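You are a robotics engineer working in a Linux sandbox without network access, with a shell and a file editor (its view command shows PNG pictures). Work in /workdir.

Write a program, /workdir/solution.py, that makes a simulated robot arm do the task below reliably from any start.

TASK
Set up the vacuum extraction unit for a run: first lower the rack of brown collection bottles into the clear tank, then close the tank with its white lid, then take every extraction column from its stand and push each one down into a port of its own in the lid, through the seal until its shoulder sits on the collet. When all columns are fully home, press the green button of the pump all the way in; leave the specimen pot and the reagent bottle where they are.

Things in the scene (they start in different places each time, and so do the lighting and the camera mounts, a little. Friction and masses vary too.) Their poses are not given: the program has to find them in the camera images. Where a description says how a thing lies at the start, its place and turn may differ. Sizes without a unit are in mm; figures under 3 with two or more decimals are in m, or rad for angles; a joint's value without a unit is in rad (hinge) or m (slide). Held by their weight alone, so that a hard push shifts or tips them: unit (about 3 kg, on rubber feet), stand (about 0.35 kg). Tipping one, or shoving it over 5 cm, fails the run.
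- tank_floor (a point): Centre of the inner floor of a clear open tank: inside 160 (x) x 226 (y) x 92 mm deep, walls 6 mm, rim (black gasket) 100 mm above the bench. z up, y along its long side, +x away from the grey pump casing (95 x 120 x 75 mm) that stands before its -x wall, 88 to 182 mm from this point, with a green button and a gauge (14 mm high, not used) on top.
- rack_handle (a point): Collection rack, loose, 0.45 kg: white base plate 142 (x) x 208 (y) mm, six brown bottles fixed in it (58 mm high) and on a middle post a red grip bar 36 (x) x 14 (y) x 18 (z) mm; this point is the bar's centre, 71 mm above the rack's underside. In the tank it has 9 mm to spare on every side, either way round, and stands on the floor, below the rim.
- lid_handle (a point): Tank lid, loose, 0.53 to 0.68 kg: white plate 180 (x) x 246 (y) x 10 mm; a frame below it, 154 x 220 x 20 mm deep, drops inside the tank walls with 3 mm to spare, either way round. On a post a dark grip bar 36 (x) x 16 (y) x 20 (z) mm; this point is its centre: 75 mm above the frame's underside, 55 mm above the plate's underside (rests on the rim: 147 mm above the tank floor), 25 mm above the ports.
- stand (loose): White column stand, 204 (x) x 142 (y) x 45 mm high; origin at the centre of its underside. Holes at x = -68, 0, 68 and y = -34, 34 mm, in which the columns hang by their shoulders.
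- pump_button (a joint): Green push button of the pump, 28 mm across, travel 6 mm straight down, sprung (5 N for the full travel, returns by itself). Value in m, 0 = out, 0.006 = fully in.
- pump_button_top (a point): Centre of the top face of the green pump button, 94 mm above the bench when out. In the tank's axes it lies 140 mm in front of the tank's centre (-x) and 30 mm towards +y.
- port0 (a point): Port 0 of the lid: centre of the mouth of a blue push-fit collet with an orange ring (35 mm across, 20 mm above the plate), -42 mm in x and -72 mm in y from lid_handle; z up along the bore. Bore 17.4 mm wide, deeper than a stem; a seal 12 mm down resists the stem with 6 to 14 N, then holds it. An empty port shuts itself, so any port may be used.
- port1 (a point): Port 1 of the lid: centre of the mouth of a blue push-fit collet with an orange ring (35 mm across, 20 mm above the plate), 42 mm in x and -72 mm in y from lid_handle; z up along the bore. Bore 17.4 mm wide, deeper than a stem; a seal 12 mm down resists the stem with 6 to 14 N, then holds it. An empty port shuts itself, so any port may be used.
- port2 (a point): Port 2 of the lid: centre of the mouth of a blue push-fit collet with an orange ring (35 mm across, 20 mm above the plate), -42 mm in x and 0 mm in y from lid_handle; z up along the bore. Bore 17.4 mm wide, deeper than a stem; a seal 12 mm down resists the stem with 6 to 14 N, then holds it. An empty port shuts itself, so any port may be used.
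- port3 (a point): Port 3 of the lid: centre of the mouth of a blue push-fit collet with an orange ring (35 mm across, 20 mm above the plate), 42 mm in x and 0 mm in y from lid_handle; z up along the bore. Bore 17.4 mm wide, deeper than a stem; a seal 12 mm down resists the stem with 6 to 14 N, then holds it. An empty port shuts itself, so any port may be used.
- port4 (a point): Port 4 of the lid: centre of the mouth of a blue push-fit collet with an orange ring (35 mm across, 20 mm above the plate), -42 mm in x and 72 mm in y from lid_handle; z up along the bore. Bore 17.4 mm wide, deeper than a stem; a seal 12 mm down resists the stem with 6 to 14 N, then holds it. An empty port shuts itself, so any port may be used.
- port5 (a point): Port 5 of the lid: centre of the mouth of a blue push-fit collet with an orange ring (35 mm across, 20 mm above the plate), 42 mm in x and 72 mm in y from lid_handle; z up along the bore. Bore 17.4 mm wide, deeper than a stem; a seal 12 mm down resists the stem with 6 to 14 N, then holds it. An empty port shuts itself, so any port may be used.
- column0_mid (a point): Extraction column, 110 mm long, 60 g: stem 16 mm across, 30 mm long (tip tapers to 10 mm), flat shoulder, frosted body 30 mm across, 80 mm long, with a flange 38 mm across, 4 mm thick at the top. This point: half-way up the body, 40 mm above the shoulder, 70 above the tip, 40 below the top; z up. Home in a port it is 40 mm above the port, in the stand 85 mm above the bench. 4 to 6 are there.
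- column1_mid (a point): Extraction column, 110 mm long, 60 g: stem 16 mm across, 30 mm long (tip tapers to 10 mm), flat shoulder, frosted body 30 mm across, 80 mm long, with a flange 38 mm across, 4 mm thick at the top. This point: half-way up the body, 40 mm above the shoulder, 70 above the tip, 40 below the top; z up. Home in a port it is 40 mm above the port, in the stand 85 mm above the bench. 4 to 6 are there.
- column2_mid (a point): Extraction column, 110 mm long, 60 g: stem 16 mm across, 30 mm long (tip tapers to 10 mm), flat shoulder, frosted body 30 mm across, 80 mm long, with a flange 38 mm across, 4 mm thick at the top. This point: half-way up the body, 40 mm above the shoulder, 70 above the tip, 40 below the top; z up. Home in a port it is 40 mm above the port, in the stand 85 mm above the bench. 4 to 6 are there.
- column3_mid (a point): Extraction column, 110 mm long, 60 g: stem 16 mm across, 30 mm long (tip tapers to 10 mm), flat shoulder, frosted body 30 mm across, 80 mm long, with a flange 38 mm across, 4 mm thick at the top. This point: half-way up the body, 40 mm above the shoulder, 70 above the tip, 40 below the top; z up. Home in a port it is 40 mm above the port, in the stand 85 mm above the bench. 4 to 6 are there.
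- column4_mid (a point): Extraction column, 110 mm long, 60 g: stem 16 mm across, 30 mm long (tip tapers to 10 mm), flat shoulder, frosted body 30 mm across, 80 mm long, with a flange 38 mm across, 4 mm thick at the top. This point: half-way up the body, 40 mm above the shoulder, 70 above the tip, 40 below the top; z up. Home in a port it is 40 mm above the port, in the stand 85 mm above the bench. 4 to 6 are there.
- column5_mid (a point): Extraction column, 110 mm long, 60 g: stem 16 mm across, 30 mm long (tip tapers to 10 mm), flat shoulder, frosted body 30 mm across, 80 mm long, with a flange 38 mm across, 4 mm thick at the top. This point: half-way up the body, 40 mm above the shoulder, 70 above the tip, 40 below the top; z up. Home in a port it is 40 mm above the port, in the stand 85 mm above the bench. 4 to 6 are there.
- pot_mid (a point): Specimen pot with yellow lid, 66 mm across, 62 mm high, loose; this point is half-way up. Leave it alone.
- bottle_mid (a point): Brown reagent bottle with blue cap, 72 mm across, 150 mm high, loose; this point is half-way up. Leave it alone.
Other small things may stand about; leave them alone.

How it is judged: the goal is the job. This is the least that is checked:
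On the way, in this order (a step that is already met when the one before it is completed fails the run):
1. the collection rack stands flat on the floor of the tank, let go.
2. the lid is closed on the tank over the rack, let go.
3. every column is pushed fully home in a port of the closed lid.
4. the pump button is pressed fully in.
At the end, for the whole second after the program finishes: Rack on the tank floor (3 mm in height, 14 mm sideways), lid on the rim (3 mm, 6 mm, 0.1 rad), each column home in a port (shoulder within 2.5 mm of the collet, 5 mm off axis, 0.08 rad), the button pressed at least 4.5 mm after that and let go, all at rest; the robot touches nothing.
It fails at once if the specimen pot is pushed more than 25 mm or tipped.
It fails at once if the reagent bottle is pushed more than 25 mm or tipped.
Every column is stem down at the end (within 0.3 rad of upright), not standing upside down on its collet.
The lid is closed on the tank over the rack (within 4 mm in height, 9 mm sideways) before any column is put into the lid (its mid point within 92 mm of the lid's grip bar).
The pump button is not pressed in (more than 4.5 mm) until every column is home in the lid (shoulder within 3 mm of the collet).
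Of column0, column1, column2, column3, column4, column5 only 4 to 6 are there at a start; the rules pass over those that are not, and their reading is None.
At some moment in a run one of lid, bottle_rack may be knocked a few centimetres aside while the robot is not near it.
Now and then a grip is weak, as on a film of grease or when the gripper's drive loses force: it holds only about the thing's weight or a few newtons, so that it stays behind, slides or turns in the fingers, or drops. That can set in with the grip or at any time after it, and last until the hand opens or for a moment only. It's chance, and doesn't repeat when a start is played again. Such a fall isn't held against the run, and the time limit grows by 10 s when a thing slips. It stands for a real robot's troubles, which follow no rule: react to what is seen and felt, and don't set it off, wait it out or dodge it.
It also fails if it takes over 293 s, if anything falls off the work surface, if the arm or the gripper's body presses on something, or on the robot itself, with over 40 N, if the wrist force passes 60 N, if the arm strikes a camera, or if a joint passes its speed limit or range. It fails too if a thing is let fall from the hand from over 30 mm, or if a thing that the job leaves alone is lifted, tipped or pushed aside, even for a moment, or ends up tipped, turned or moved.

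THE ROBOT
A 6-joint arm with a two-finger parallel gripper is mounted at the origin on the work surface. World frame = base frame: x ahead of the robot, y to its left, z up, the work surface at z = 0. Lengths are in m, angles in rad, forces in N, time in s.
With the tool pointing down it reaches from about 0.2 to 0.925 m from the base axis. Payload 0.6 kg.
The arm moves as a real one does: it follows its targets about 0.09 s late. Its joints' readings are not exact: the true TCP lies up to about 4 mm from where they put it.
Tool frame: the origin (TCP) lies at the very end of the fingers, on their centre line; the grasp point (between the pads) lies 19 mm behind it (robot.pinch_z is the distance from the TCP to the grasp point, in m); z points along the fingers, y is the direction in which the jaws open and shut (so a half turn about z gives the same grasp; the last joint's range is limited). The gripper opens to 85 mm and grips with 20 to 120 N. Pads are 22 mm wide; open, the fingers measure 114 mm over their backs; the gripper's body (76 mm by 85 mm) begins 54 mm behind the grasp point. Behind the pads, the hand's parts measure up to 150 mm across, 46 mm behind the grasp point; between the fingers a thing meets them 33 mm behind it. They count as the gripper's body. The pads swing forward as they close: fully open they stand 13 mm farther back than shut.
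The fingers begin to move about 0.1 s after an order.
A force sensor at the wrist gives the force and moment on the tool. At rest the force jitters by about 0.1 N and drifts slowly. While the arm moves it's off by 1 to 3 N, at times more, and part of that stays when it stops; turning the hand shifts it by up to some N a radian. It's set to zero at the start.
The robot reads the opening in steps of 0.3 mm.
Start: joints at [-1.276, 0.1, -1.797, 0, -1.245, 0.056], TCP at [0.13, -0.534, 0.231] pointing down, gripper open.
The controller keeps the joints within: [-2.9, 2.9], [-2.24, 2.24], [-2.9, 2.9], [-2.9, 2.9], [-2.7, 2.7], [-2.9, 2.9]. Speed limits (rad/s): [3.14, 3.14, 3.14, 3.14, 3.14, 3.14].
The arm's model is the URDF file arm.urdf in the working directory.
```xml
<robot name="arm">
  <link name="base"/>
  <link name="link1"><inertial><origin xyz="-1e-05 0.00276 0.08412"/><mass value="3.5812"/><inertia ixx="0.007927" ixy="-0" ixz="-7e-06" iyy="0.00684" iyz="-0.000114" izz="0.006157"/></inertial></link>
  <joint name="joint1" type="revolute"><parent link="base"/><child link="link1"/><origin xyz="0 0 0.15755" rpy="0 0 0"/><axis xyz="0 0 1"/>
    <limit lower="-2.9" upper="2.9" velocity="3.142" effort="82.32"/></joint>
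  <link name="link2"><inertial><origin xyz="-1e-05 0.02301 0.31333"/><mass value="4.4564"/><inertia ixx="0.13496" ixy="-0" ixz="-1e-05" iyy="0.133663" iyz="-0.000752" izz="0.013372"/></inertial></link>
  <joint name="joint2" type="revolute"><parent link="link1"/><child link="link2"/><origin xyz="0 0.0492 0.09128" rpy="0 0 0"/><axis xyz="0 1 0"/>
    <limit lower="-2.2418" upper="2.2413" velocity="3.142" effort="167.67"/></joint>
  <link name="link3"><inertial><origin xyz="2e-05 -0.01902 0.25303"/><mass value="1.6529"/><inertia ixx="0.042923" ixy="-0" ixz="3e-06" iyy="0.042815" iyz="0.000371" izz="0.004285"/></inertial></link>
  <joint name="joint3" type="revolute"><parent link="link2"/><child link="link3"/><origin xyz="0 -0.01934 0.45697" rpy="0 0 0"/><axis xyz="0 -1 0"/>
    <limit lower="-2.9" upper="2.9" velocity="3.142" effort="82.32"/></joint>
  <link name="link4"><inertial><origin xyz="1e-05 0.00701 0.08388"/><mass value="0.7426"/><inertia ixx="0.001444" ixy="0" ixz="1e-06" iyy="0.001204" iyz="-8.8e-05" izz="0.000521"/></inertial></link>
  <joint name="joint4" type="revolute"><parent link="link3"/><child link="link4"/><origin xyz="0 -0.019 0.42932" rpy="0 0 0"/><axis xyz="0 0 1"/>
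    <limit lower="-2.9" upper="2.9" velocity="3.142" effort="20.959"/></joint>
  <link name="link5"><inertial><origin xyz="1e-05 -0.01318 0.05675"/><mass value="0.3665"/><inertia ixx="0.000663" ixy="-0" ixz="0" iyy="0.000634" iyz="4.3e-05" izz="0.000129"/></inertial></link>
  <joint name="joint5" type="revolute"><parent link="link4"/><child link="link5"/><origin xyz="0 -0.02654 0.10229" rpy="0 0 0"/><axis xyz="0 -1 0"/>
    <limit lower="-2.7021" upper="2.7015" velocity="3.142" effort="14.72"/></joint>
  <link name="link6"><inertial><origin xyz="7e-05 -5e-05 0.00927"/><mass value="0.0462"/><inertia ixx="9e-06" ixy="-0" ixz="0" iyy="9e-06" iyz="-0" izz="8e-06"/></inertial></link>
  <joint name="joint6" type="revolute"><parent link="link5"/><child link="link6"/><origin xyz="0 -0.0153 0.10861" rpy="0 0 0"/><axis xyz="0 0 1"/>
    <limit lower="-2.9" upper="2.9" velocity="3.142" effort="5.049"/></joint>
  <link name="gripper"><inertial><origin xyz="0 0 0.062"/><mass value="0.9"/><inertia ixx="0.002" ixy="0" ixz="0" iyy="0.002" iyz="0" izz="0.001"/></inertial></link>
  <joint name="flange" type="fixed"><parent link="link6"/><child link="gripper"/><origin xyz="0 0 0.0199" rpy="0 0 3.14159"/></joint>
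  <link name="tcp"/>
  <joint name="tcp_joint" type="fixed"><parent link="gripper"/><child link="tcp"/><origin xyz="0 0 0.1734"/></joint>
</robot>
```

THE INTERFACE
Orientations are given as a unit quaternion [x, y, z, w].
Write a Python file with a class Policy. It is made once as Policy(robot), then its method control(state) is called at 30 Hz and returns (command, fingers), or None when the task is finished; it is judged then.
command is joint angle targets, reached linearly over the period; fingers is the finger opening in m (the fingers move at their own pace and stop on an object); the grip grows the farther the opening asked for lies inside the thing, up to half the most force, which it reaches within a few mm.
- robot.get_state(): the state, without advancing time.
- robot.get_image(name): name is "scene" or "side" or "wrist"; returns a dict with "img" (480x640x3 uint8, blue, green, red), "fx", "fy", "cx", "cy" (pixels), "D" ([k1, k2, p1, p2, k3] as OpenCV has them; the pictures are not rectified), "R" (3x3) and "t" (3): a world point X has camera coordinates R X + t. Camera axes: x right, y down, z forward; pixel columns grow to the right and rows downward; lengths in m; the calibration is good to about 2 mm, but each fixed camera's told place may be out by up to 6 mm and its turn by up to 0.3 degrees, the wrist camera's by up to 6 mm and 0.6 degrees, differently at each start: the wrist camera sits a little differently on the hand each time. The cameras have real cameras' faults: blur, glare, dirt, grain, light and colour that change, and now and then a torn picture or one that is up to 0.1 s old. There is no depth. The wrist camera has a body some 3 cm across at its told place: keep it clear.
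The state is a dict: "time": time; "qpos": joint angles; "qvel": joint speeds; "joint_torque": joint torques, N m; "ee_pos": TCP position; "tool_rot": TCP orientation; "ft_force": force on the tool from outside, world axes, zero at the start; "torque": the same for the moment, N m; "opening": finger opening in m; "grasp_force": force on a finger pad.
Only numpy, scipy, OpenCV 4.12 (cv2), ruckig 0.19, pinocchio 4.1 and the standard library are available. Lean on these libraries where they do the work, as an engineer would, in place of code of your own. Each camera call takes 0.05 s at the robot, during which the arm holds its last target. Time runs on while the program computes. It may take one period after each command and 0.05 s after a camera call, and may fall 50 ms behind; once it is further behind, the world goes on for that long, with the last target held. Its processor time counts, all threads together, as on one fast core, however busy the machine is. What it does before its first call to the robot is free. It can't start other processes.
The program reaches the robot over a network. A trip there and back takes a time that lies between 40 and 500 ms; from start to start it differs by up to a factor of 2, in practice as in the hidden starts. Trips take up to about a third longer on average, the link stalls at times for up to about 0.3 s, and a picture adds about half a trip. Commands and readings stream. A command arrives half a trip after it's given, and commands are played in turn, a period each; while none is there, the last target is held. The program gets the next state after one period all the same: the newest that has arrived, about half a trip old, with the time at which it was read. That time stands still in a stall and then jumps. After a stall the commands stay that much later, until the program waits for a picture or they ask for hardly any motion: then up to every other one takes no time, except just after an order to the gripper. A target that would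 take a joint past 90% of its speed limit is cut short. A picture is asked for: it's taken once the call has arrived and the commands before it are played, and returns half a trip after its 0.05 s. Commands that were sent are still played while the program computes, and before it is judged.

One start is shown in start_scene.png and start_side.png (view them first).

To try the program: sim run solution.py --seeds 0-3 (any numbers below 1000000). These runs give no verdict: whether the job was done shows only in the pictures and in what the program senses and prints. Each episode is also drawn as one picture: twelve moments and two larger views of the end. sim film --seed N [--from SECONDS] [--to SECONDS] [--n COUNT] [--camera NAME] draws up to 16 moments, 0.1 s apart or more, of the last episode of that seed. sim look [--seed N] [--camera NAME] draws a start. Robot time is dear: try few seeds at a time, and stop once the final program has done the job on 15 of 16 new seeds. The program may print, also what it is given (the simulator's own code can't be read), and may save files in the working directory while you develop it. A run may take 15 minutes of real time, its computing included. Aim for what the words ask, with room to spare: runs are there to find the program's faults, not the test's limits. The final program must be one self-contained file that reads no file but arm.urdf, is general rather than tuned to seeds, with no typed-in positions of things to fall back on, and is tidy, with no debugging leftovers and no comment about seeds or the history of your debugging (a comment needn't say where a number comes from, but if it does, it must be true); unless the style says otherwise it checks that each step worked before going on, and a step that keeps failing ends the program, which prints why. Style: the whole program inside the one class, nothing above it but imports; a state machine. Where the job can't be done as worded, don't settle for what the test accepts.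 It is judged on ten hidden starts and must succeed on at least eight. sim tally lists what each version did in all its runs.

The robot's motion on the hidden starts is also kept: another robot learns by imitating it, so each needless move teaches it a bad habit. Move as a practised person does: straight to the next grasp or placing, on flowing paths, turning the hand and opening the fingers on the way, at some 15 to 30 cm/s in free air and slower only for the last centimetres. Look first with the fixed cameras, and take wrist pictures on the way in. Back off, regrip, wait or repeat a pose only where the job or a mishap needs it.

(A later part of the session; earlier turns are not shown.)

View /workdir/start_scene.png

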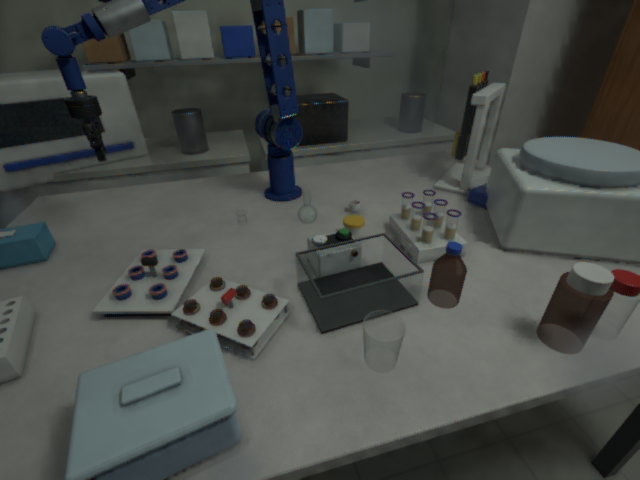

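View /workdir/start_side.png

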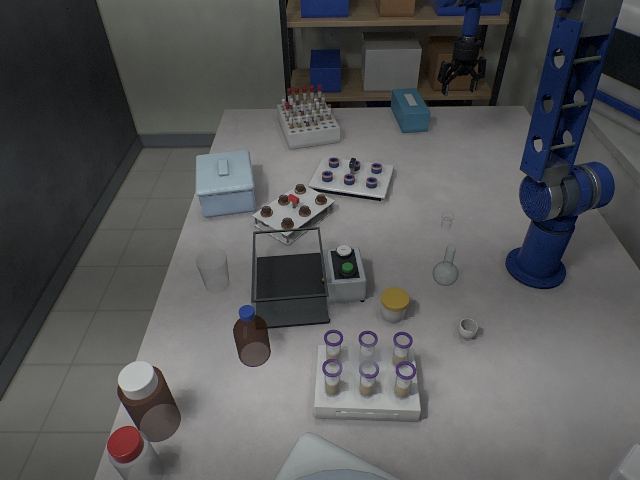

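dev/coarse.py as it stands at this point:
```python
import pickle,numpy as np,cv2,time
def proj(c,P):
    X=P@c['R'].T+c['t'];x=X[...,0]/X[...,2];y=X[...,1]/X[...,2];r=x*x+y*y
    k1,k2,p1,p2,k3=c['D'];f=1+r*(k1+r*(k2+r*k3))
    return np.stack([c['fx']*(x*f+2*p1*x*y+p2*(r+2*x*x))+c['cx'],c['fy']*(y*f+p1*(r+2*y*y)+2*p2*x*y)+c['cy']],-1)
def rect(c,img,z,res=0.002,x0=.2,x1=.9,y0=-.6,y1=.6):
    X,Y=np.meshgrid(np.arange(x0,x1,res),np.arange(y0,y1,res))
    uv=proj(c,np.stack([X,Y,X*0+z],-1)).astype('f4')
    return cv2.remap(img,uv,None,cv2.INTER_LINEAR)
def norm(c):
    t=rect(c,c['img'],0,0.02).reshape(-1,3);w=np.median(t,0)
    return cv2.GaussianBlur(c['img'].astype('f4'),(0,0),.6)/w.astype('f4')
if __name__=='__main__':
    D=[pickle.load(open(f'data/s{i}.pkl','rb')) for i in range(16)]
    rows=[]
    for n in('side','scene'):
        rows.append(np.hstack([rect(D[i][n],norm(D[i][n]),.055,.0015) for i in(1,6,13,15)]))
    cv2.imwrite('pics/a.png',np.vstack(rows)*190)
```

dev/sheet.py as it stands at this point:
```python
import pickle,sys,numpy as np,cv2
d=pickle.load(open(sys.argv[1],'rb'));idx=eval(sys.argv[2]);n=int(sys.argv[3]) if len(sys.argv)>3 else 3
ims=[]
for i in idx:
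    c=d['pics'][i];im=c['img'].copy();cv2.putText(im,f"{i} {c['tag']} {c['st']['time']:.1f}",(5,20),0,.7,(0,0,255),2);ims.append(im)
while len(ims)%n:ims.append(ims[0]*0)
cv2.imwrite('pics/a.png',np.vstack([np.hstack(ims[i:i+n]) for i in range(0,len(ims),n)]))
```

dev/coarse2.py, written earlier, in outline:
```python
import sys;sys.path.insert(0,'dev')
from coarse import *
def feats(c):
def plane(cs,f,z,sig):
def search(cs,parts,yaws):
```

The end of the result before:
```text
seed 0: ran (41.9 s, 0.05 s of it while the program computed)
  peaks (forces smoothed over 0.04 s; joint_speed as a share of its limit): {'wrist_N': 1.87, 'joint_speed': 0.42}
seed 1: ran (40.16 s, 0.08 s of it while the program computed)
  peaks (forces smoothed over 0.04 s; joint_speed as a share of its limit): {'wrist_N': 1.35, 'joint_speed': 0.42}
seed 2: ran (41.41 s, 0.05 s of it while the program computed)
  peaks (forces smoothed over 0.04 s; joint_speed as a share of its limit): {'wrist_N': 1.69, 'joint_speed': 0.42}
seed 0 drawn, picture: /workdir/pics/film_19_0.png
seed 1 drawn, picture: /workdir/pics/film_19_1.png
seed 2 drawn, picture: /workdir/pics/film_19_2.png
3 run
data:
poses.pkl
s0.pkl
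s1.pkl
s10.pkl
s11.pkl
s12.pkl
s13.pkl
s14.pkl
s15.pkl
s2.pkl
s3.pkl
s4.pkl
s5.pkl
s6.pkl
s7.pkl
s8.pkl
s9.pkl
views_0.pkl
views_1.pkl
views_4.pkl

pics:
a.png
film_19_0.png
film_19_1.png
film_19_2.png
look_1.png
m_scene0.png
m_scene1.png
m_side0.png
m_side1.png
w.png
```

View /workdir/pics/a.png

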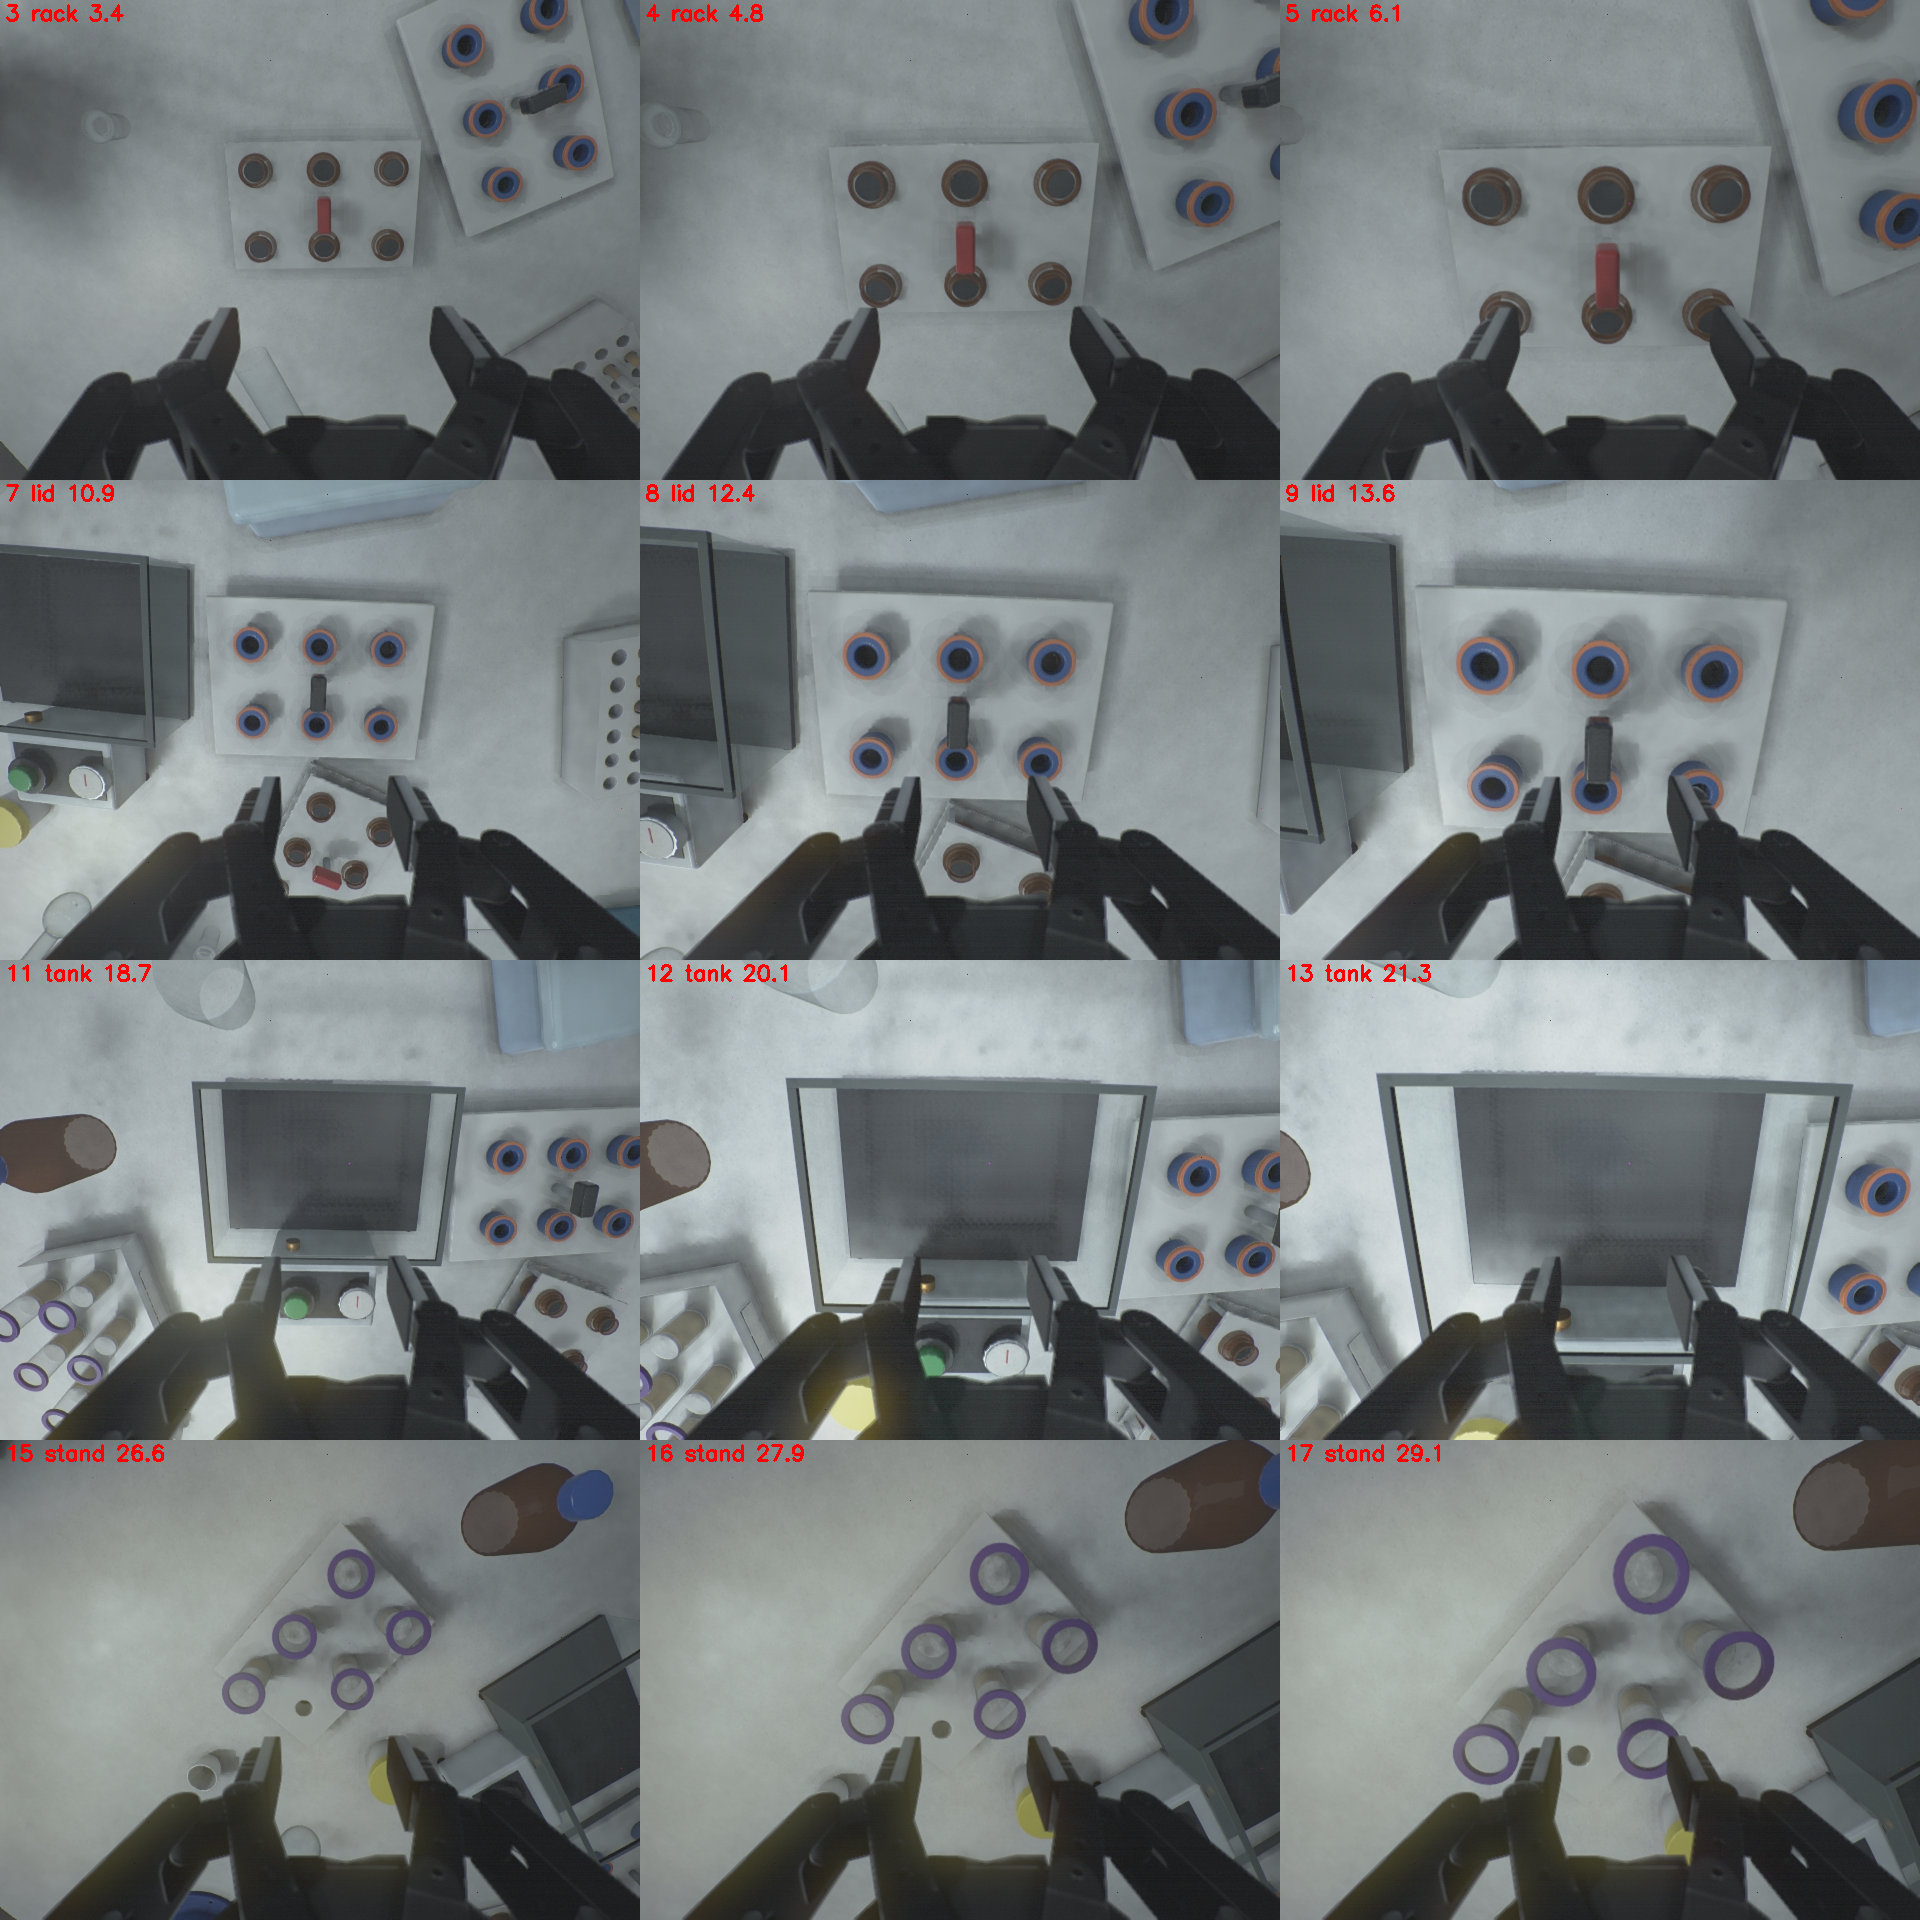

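```bash
cd /workdir; cat > dev/z.py <<'E'
import pickle,sys,numpy as np,cv2
sys.path.insert(0,'dev');from coarse import proj
out=[]
for s in(0,1,4):
    d=pickle.load(open(f'data/views_{s}.pkl','rb'))['pics']
    row=[]
    for i,(x,y) in((5,(190,130)),(9,(170,130)),(17,(220,120)),(2,(150,280)),(2,(380,280))):
        w=240 if i!=2 else 120
        im=d[i]['img'][y:y+w,x:x+w].astype('f4');im=np.clip(im/np.percentile(im,95)*230,0,255).astype('u1')
        row.append(cv2.resize(im,(400,400),interpolation=cv2.INTER_CUBIC))
    out.append(np.hstack(row))
cv2.imwrite('pics/b.png',np.vstack(out))
d=pickle.load(open(f'data/views_0.pkl','rb'))
from scipy.spatial.transform import Rotation as Ro
for c in d['pics'][2:]:
    st=c['st'];Rt=Ro.from_quat(st['tool_rot']).as_matrix()
    print(c['tag'],np.round((st['ee_pos']-c['cmd'][:3])*1e3,2),np.round(Rt.T@(-c['R'].T@c['t']-st['ee_pos'])*1e3,2),round(st['opening']*1e3,1),np.round(st['ft_force'],2),np.round(st['torque'],3),np.round(Rt[:,2],4))
E
python3 dev/z.py; python3 dev/sheet.py data/views_1.pkl "[2,19,20,21,22,23,24,25,10]"
```

View /workdir/pics/b.png

View /workdir/pics/a.png

```text
start [ 0.   -0.    0.01] [  77.8   -11.79 -143.73] 85.5 [-0.09  0.12 -0.05] [0.001 0.003 0.001] [-3.0e-04  1.3e-03 -1.0e+00]
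rack [-0.01  0.11 -0.01] [  77.82  -11.86 -143.75] 84.9 [-0.4   1.28  0.13] [0.008 0.012 0.02 ] [ 1.e-04  0.e+00 -1.e+00]
rack [ 0.13 -0.01 -0.03] [  77.8   -11.8  -143.74] 84.9 [-0.3   1.18 -0.09] [0.007 0.006 0.014] [-0.e+00  1.e-04 -1.e+00]
rack [-0.14  0.11 -0.35] [  77.8   -11.79 -143.7 ] 84.9 [-0.35  1.24  0.07] [0.013 0.002 0.031] [-5.e-04  5.e-04 -1.e+00]
rack [-0.03 -0.02  0.04] [  77.78  -11.81 -143.7 ] 84.9 [0.51 0.67 0.01] [ 0.005 -0.003  0.011] [ 1.e-04 -2.e-04 -1.e+00]
lid [-0.01  0.27 -0.27] [  77.83  -11.78 -143.59] 50.0 [0.4  0.94 0.08] [0.005 0.    0.01 ] [-5.e-04  1.e-04 -1.e+00]
lid [-0.02 -0.07 -0.1 ] [  77.8   -11.8  -143.74] 50.0 [0.32 0.65 0.09] [ 0.009 -0.006  0.008] [-2.e-04 -0.e+00 -1.e+00]
lid [-0.21  0.04 -0.53] [  77.8   -11.79 -143.7 ] 50.0 [0.41 0.99 0.12] [0.004 0.    0.018] [-8.e-04  3.e-04 -1.e+00]
lid [-0.   -0.03  0.08] [  77.78  -11.76 -143.66] 50.0 [-0.06 -0.03 -0.22] [ 0.009 -0.001 -0.   ] [ 2.e-04 -0.e+00 -1.e+00]
tank [-0.11  0.15  0.08] [  77.72  -12.05 -143.56] 50.0 [ 0.44  0.67 -0.02] [0.002 0.    0.013] [ 1.e-04  4.e-04 -1.e+00]
tank [-0.02 -0.08 -0.29] [  77.8   -11.79 -143.73] 50.0 [0.05 0.74 0.01] [0.002 0.006 0.017] [-5.e-04 -0.e+00 -1.e+00]
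tank [-0.23 -0.07 -0.47] [  77.81  -11.79 -143.61] 50.0 [0.35 0.77 0.02] [ 0.002 -0.004  0.013] [-8.e-04  0.e+00 -1.e+00]
tank [-0.02 -0.08  0.05] [  77.8   -11.79 -143.73] 50.0 [-0.46  1.34  0.19] [0.006 0.007 0.017] [ 1.e-04 -0.e+00 -1.e+00]
stand [-0.03 -0.06  0.21] [  77.83  -11.89 -143.74] 50.0 [-0.05  1.25 -0.1 ] [0.007 0.009 0.022] [ 4.e-04  2.e-04 -1.e+00]
stand [-0.08 -0.16 -0.44] [  77.79  -11.8  -143.72] 50.0 [-0.16  1.35  0.28] [ 0.008 -0.003  0.019] [-8.e-04 -5.e-04 -1.e+00]
stand [-0.04 -0.13 -0.25] [  77.8   -11.79 -143.73] 50.0 [ 0.06  1.3  -0.  ] [ 0.01  -0.002  0.013] [-4.e-04 -3.e-04 -1.e+00]
stand [ 0.01 -0.09 -0.07] [  77.8   -11.77 -143.69] 50.0 [0.47 0.4  0.18] [ 0.003 -0.002  0.013] [-0.e+00 -1.e-04 -1.e+00]
f [0.04 0.04 0.16] [  77.8   -11.8  -143.88] 84.9 [0.07 0.5  0.3 ] [-0.004 -0.004  0.014] [ 3.e-04  2.e-04 -1.e+00]
f [0.   0.01 0.02] [  77.8   -11.79 -143.74] 70.1 [-0.01  0.39  0.26] [0.006 0.002 0.004] [ 1.e-04  0.e+00 -1.e+00]
f [0.   0.02 0.02] [  77.8   -11.79 -143.73] 59.9 [0.16 0.37 0.18] [-0.002  0.005 -0.006] [ 1.e-04  0.e+00 -1.e+00]
f [-0.    0.02  0.02] [  77.8   -11.79 -143.74] 40.1 [0.03 0.23 0.32] [0.004 0.002 0.004] [ 1.e-04  0.e+00 -1.e+00]
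f [-0.    0.02  0.02] [  77.8   -11.79 -143.74] 29.9 [-0.04  0.25  0.16] [-0.003  0.005  0.007] [ 1.e-04  0.e+00 -1.e+00]
f [0.   0.02 0.02] [  77.8   -11.79 -143.73] 16.1 [-0.02  0.33  0.26] [-0.    -0.002  0.005] [ 1.e-04  0.e+00 -1.e+00]
f [-0.    0.02  0.02] [  77.8   -11.79 -143.74] 0.0 [0.25 0.33 0.33] [ 0.005 -0.005 -0.003] [ 1.e-04  0.e+00 -1.e+00]
```

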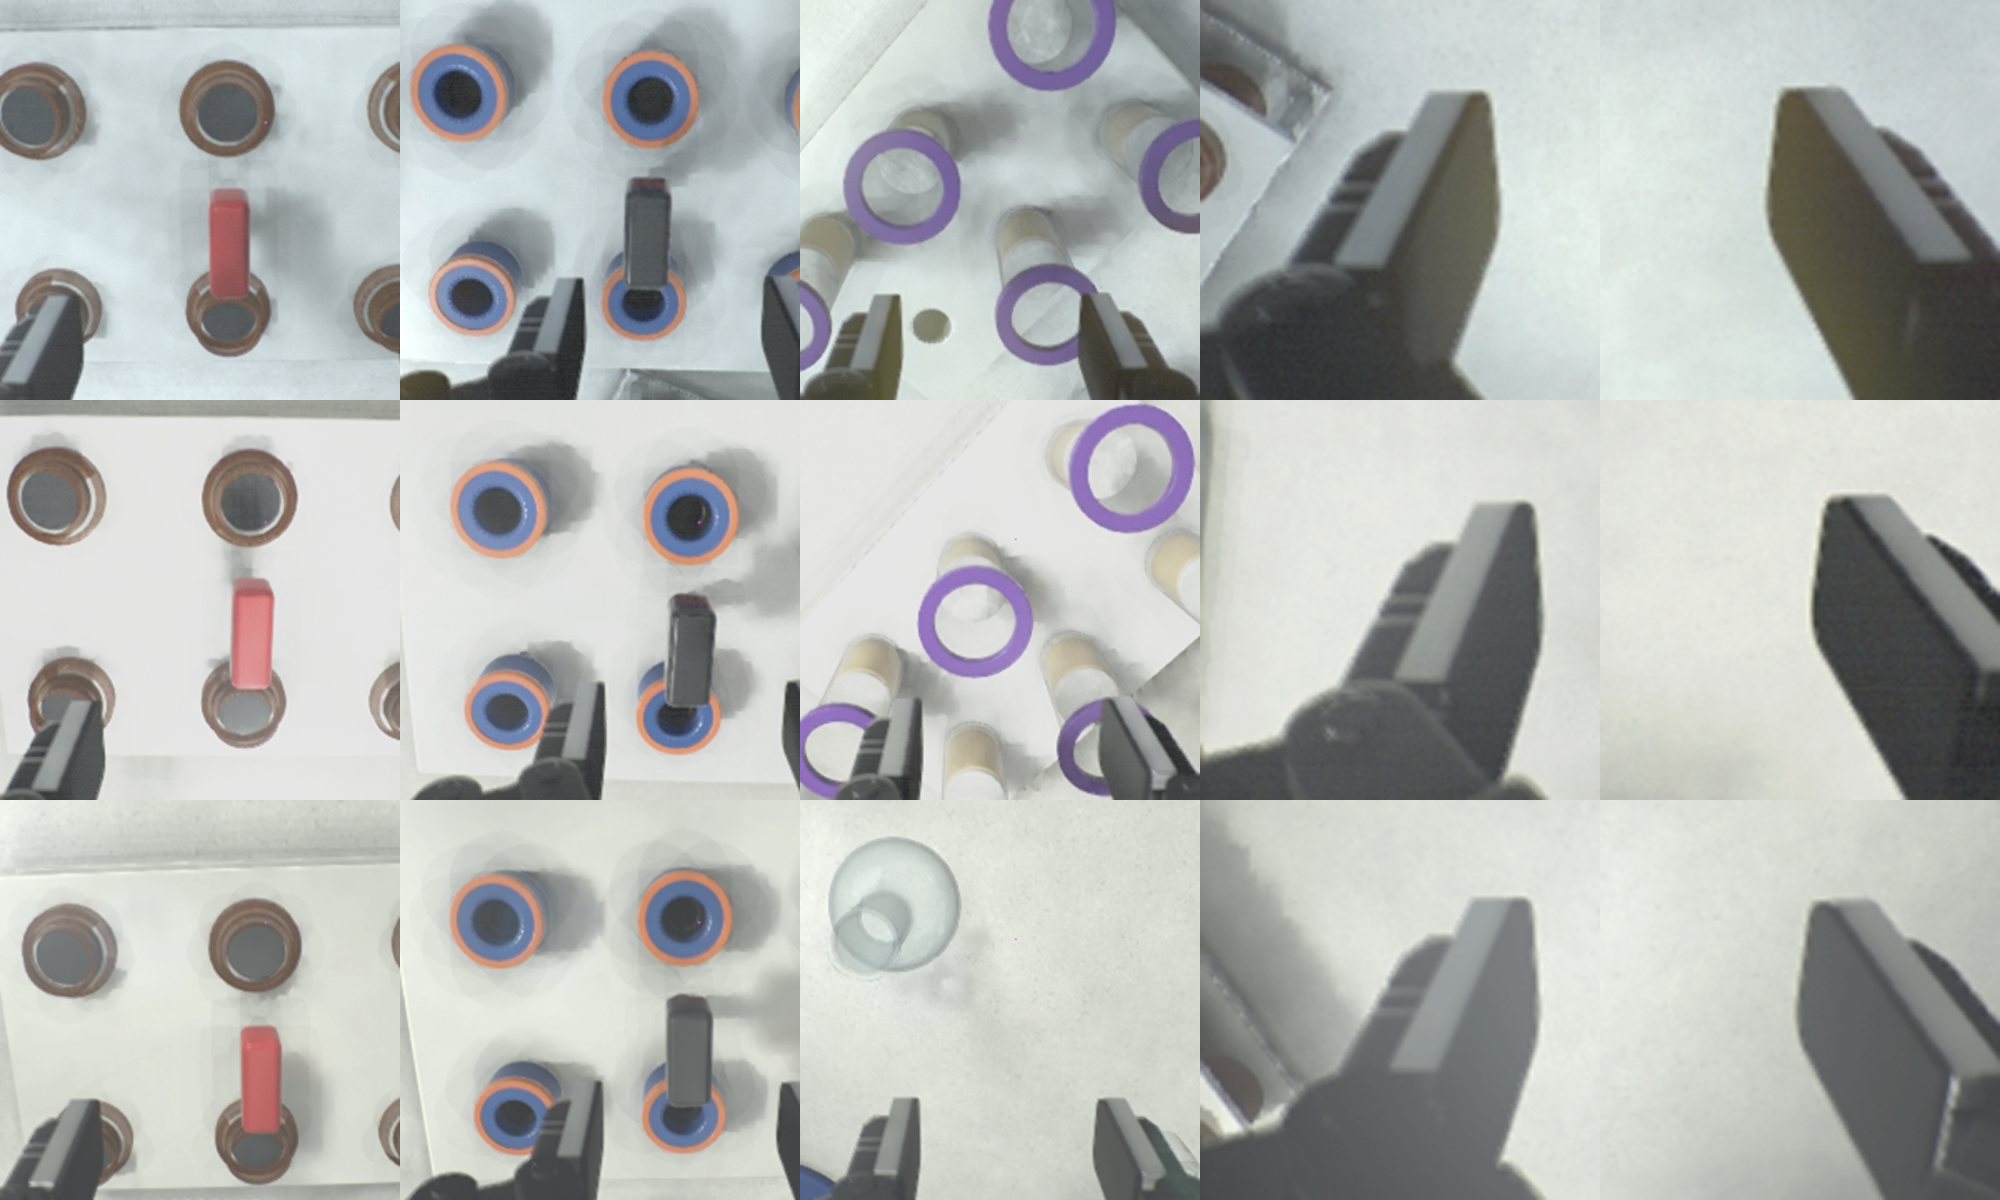

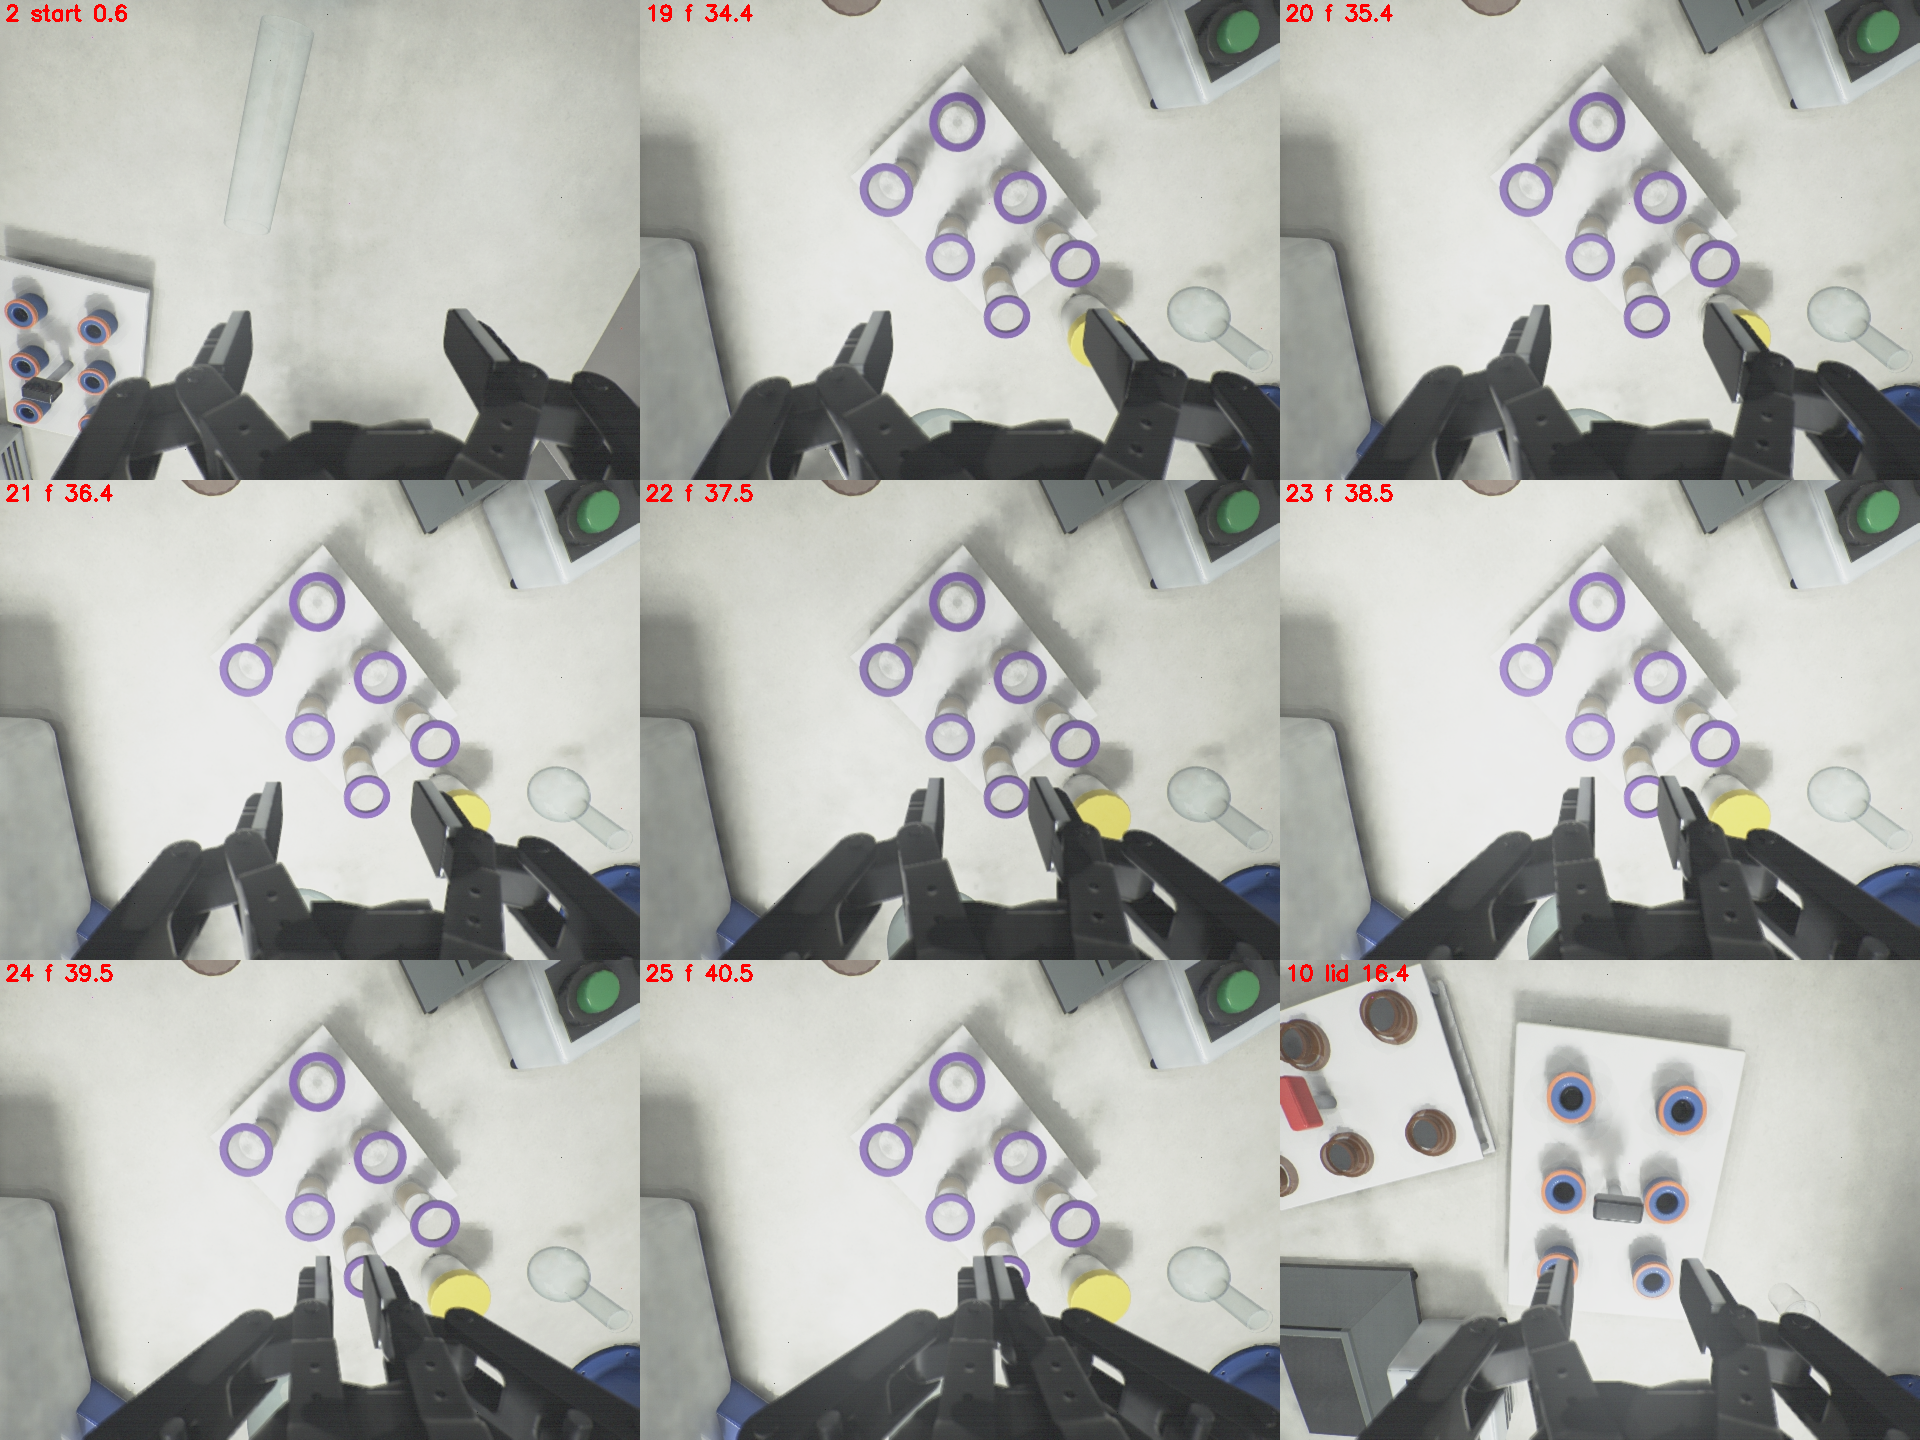

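```bash
cd /workdir; cat > dev/fit.py <<'E'
import sys;sys.path.insert(0,'dev')
from coarse2 import *
from scipy.spatial.transform import Rotation as Ro
from scipy.ndimage import gaussian_filter1d
DARK=(.33,.34,.33);ORANGE=(-1,0,1);PURPLE=(-.8,1.3,-.5);RED=(.5,.5,-1);GREEN=(.5,-1,.5)
# row: x y z nx ny nz thick wb wg wr
def circle(c,r,z,w,thick=0,sign=1,n=24):
    a=np.arange(n)*2*np.pi/n
    return np.array([[c[0]+r*np.cos(t),c[1]+r*np.sin(t),z,sign*np.cos(t),sign*np.sin(t),0,thick,*w] for t in a])
def line(a,b,nrm,w,n,thick=0):
    return np.array([[*p,*nrm,thick,*w] for p in np.linspace(a,b,n)])
def rectangle(hx,hy,z,w,n,thick=0,sign=1,m=.85):
    return np.vstack([line((s*hx,-m*hy,z),(s*hx,m*hy,z),(s*sign,0,0),w,n,thick) for s in(-1,1)]+[line((-m*hx,s*hy,z),(m*hx,s*hy,z),(0,s*sign,0),w,n,thick) for s in(-1,1)])
def fingers(w,hx=.011,t=.0075,dz=0):
    h=w/2;z=np.sqrt(.0575**2-(h-.0057)**2)-.0572+dz;o=[]
    for s in(-1,1):
        o+=[line((hx,s*(h+.002),z),(hx,s*(h+.0055),z),(1,0,0),DARK,6),line((-.007,s*h,z),(.008,s*h,z),(0,-s,0),DARK,10),
            line((-hx,s*h,z-.003),(-hx,s*h,z-.02),(-1,-s,0),DARK,10),line((hx,s*(h+t),z-.002),(hx,s*(h+t),z-.008),(0,s,0),DARK,5)]
    M=np.vstack(o);T=np.vstack([np.repeat([[0,1,0],[1,0,0],[0,0,1],[0,0,1]],[6,10,10,5],0)]*2)
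    return M,T
def edges(c,M,R,p,rng,T=None):
    P=M[:,:3]@R.T+p;N=M[:,3:6]@R.T;C=-c['R'].T@c['t']
    face=((C-P)*N).sum(1)>0;Pm=M[:,:3]-np.outer(face*M[:,6],[0,0,1]);P=Pm@R.T+p
    T=(np.cross(M[:,3:6],[0,0,1]) if T is None else T)@R.T
    u=proj(c,P);t=proj(c,P+T*1e-4)-u;n=t[:,::-1]*[1,-1];n/=np.linalg.norm(n,axis=1)[:,None];n*=np.sign((n*(proj(c,P+N*1e-4)-u)).sum(1))[:,None]
    k=np.arange(-rng-3,rng+3.1,.5);S=(u[:,None]+k[None,:,None]*n[:,None]).astype('f4')
    v=(cv2.remap(c['n'],S,None,cv2.INTER_LINEAR,borderMode=cv2.BORDER_REPLICATE)*M[:,None,7:]).sum(2)
    g=gaussian_filter1d(v,1.6,order=1,axis=1)[:,5:-5]*2;k=k[5:-5];j=g[:,1:-1].argmax(1)+1;i=np.arange(len(j));a,b,d=g[i,j-1],g[i,j],g[i,j+1]
    ok=(b>.025)&(b>=a)&(b>=d)&(u>3).all(1)&(u<[636,476]).all(1)
    off=k[j]+.25*(a-d)/np.minimum(a-2*b+d,-1e-9)
    return Pm,u+n*np.where(ok,off,0)[:,None],n,ok
def fit(c,M,R,p,sig,rngs=(8,5,3,2),T=None):
    R0,p0=R,p;x=np.zeros(6);W=np.diag(1/np.array(sig)**2)
    def pose(x):return cv2.Rodrigues(x[3:])[0]@R0,p0+x[:3]
    for rng in rngs:
        Pm,u,n,ok=edges(c,M,*pose(x),rng,T)
        def res(x):R,p=pose(x);return ((proj(c,Pm@R.T+p)-u)*n).sum(1)
        r=res(x);J=np.stack([(res(x+d)-r)/1e-5 for d in np.eye(6)*1e-5],1);x0=x
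        for s in(1,.5,.25,.25):
            e=r+J@(x-x0);w=ok/(1+(e/max(rng*s,.5))**2)**2/1.**2
            x=x-np.linalg.solve(J.T@(J*w[:,None])+W,J.T@(w*e)+W@x)
    e=res(x);return *pose(x),x,e,ok,u
def Rz(a):return np.array([[np.cos(a),-np.sin(a),0],[np.sin(a),np.cos(a),0],[0,0,1]])
def prep(c):
    c['n']=cv2.GaussianBlur(c['img'],(0,0),.6).astype('f4')/np.percentile(c['img'][::8,::8].reshape(-1,3),75,axis=0).astype('f4')
RC=np.array([[-1.21206090e-04,-9.53001187e-01,-3.02966538e-01],[1,0,0],[0,-3.02966561e-01,9.53001139e-01]]);RC[0,0]=0;PC=np.array([.0778,-.0118,-.14374])
def handeye(c,**k):
    M,T=fingers(c['st']['opening'],**k);M[:,:3]-=PC
    cc=dict(c,R=RC.T,t=np.zeros(3))
    return fit(cc,M,np.eye(3),np.zeros(3),[.004]*3+[.005]*3,(18,12,6,3,2),T)
def correct(c,R,p):
    Rt=c['R'].T@RC.T;C=-c['R'].T@c['t'];Rn=RC.T@R@Rt.T
    return dict(c,R=Rn,t=-Rn@C+RC.T@p)
if __name__=='__main__':
  np.set_printoptions(precision=2,suppress=True,linewidth=200)
  for s in(0,1,4):
    d=pickle.load(open(f'data/views_{s}.pkl','rb'))['pics']
    for c in d[2:4]+d[7:9]+d[11:12]+d[15:16]+d[19:24]:
        prep(c);R,p,x,e,ok,u=handeye(c);tip=R@(np.array([0,0,0])-PC)+p+PC
        print(s,c['tag'],round(c['st']['opening']*1e3),x[:3]*1e3,np.degrees(x[3:]),'tip',tip*1e3,(ok&(abs(e)<.7)).mean().round(2),np.array([np.median(z) for z in np.split(e,[6,16,26,31,37,47,57])]))
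E
python3 dev/fit.py
```

```text
0 start 86 [-3.16 -4.51 -3.04] [ 0.07 -0.07  0.01] tip [-3.32 -4.7  -3.12] 0.55 [ 1.02 -0.06  1.31 -0.05 -0.02 -1.91  0.6   0.12]
0 rack 85 [-2.97 -4.58 -3.36] [ 0.09 -0.06 -0.01] tip [-3.12 -4.79 -3.42] 0.4 [ 1.21 -0.03  1.21  0.03  0.12 -1.54  0.83 -0.01]
0 lid 50 [ 4.02 -4.84 -1.78] [0.07 0.04 0.01] tip [ 4.11 -5.03 -1.72] 0.32 [ 0.02  0.16 -0.44  0.49 -0.08  0.    0.09  0.04]
0 lid 50 [ 5.29 -4.26  0.27] [0.06 0.07 0.04] tip [ 5.46 -4.46  0.38] 0.27 [ 0.26  1.12 -0.07 -0.13  0.18  0.   -0.12 -0.15]
0 tank 50 [-3.52 -4.86 -2.39] [ 0.08 -0.07 -0.  ] tip [-3.69 -5.05 -2.46] 0.53 [ 0.91 -0.11  0.47  0.03 -0.04 -0.34  1.13 -0.34]
0 stand 50 [-3.81 -4.85 -2.04] [ 0.12 -0.07 -0.07] tip [-3.96 -5.05 -2.11] 0.79 [ 0.49 -0.01  0.56  0.46 -0.22 -0.12  1.24 -0.13]
0 f 85 [-2.99 -4.56 -3.3 ] [ 0.07 -0.06  0.02] tip [-3.15 -4.76 -3.37] 0.42 [ 1.25 -0.02  1.21 -0.01  0.03 -1.68  0.77 -0.01]
0 f 70 [-3.39 -4.62 -2.91] [ 0.13 -0.07 -0.1 ] tip [-3.53 -4.82 -2.97] 0.61 [ 0.49 -0.01  1.12  0.   -0.07 -1.3   0.69 -0.01]
0 f 60 [-3.41 -4.69 -2.81] [ 0.16 -0.07 -0.11] tip [-3.55 -4.95 -2.86] 0.65 [ 0.52  0.05  0.93  0.26 -0.07 -0.62  0.99 -0.27]
0 f 40 [-3.04 -4.8  -1.09] [ 0.09 -0.05 -0.01] tip [-3.16 -5.01 -1.14] 0.73 [-0.17  0.05 -0.02  1.11  2.21 -0.02  0.33  0.72]
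0 f 30 [-3.49 -4.86 -2.08] [ 0.06 -0.06  0.03] tip [-3.65 -5.06 -2.15] 0.66 [-1.43 -0.    0.06  1.08  0.27 -0.08  0.87  0.12]
1 start 86 [-4.16  1.12 -3.78] [ 0.1  -0.08 -0.19] tip [-4.32  1.13 -3.86] 0.42 [ 0.91  0.07  1.09  0.4  -0.13 -1.81  1.3  -0.28]
1 rack 85 [-2.18  0.98 -2.8 ] [ 0.03 -0.03 -0.02] tip [-2.26  0.92 -2.84] 0.65 [-1.22  0.23 -0.51  0.04 -0.02  0.05 -0.01 -0.02]
1 lid 50 [-4.18  0.81 -3.52] [ 0.05 -0.07 -0.06] tip [-4.35  0.77 -3.61] 0.66 [ 1.19 -0.02  0.03  1.68 -0.07 -0.22  1.73 -0.37]
1 lid 50 [-4.87  0.65 -3.54] [-0.01 -0.08 -0.  ] tip [-5.08  0.69 -3.66] 0.61 [ 0.06 -0.05  0.09  1.63  0.    0.02  0.01 -0.01]
1 tank 50 [-2.39  0.85 -3.07] [ 0.1  -0.06 -0.17] tip [-2.51  0.83 -3.13] 0.61 [ 0.14  0.06 -0.3   0.   -0.09 -0.24  0.27 -0.02]
1 stand 50 [-4.17  0.81 -3.41] [ 0.03 -0.07 -0.04] tip [-4.35  0.79 -3.5 ] 0.66 [ 1.25 -0.03  0.07  1.53 -0.04 -0.31  1.62 -0.39]
1 f 85 [-4.59  0.7  -3.24] [ 0.09 -0.08 -0.19] tip [-4.75  0.73 -3.33] 0.47 [ 0.9   0.01  1.02  0.68 -0.22 -0.01  0.6  -1.81]
1 f 70 [-4.57  0.63 -2.78] [-0.01 -0.08 -0.02] tip [-4.76  0.68 -2.89] 0.56 [ 1.53 -0.14  0.24  1.39 -0.03 -0.01  0.51 -1.58]
1 f 60 [-3.88  0.68 -3.74] [-0.01 -0.07  0.02] tip [-4.07  0.69 -3.84] 0.63 [ 1.94 -0.06  0.11  1.99  0.18 -0.19  2.21 -0.54]
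1 f 40 [-4.33  0.89 -3.34] [ 0.06 -0.08 -0.08] tip [-4.51  0.85 -3.43] 0.6 [ 0.87  0.03 -0.01  1.68 -0.14 -0.56  1.26 -0.06]
1 f 30 [-4.45  0.8  -3.33] [ 0.07 -0.08 -0.09] tip [-4.63  0.76 -3.42] 0.63 [ 0.87  0.07 -0.08  2.04 -0.09 -0.11  1.69 -0.12]
4 start 86 [-5.47 -0.01 -0.33] [ 0.11 -0.08 -0.14] tip [-5.64 -0.09 -0.41] 0.61 [ 0.75 -0.15  1.33 -0.08  0.17 -0.13  0.6   0.08]
4 rack 85 [-5.37 -0.05 -0.96] [ 0.14 -0.08 -0.2 ] tip [-5.54 -0.14 -1.04] 0.73 [ 0.36 -0.12  1.58 -0.11  1.97 -0.2   0.53  0.02]
4 lid 50 [-5.66  0.05 -0.99] [ 0.03 -0.08  0.02] tip [-5.87 -0.05 -1.1 ] 0.81 [ 0.03 -0.02  0.74  0.65  0.2  -0.44  0.69 -0.13]
4 lid 50 [-5.27 -0.12 -0.72] [ 0.01 -0.08 -0.01] tip [-5.46 -0.14 -0.82] 0.66 [ 0.71 -0.11  0.49  1.22  1.37 -0.05  0.55  0.33]
4 tank 50 [-5.37 -0.03 -1.24] [ 0.01 -0.08  0.02] tip [-5.59 -0.08 -1.35] 0.66 [ 0.    0.05  0.54 -0.06  0.28 -0.57  0.54  0.01]
4 stand 50 [-5.58  0.02 -1.04] [ 0.01 -0.08  0.03] tip [-5.8  -0.06 -1.16] 0.87 [ 0.03 -0.1   0.67  0.71  0.26 -0.54  0.6  -0.13]
4 f 85 [-3.68 -0.15 -0.74] [-0.02 -0.04 -0.  ] tip [-3.78 -0.12 -0.8 ] 0.47 [ 0.07 -0.02 -0.01  2.08  0.    0.19  0.03 -0.18]
4 f 70 [-9.56 -1.43  5.96] [-0.08 -0.07  0.17] tip [-9.76 -1.46  5.85] 0.65 [-0.04 -0.6   0.02 -0.19  0.31  0.04 -0.95  2.03]
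4 f 60 [-5.86 -0.09 -0.7 ] [-0.03 -0.08  0.09] tip [-6.09 -0.14 -0.82] 0.6 [-0.08 -0.04  0.96  0.3   0.09 -0.03  1.56 -0.12]
4 f 40 [-5.85 -0.03 -0.75] [ 0.   -0.08  0.03] tip [-6.07 -0.07 -0.87] 0.85 [ 0.06 -0.14  0.47  0.9   0.1  -0.43  0.68 -0.1 ]
4 f 30 [-5.6  -0.14 -1.29] [ 0.   -0.08  0.01] tip [-5.81 -0.16 -1.4 ] 0.82 [ 0.07 -0.13  0.23  1.31  0.01 -0.24  0.71 -0.05]
```

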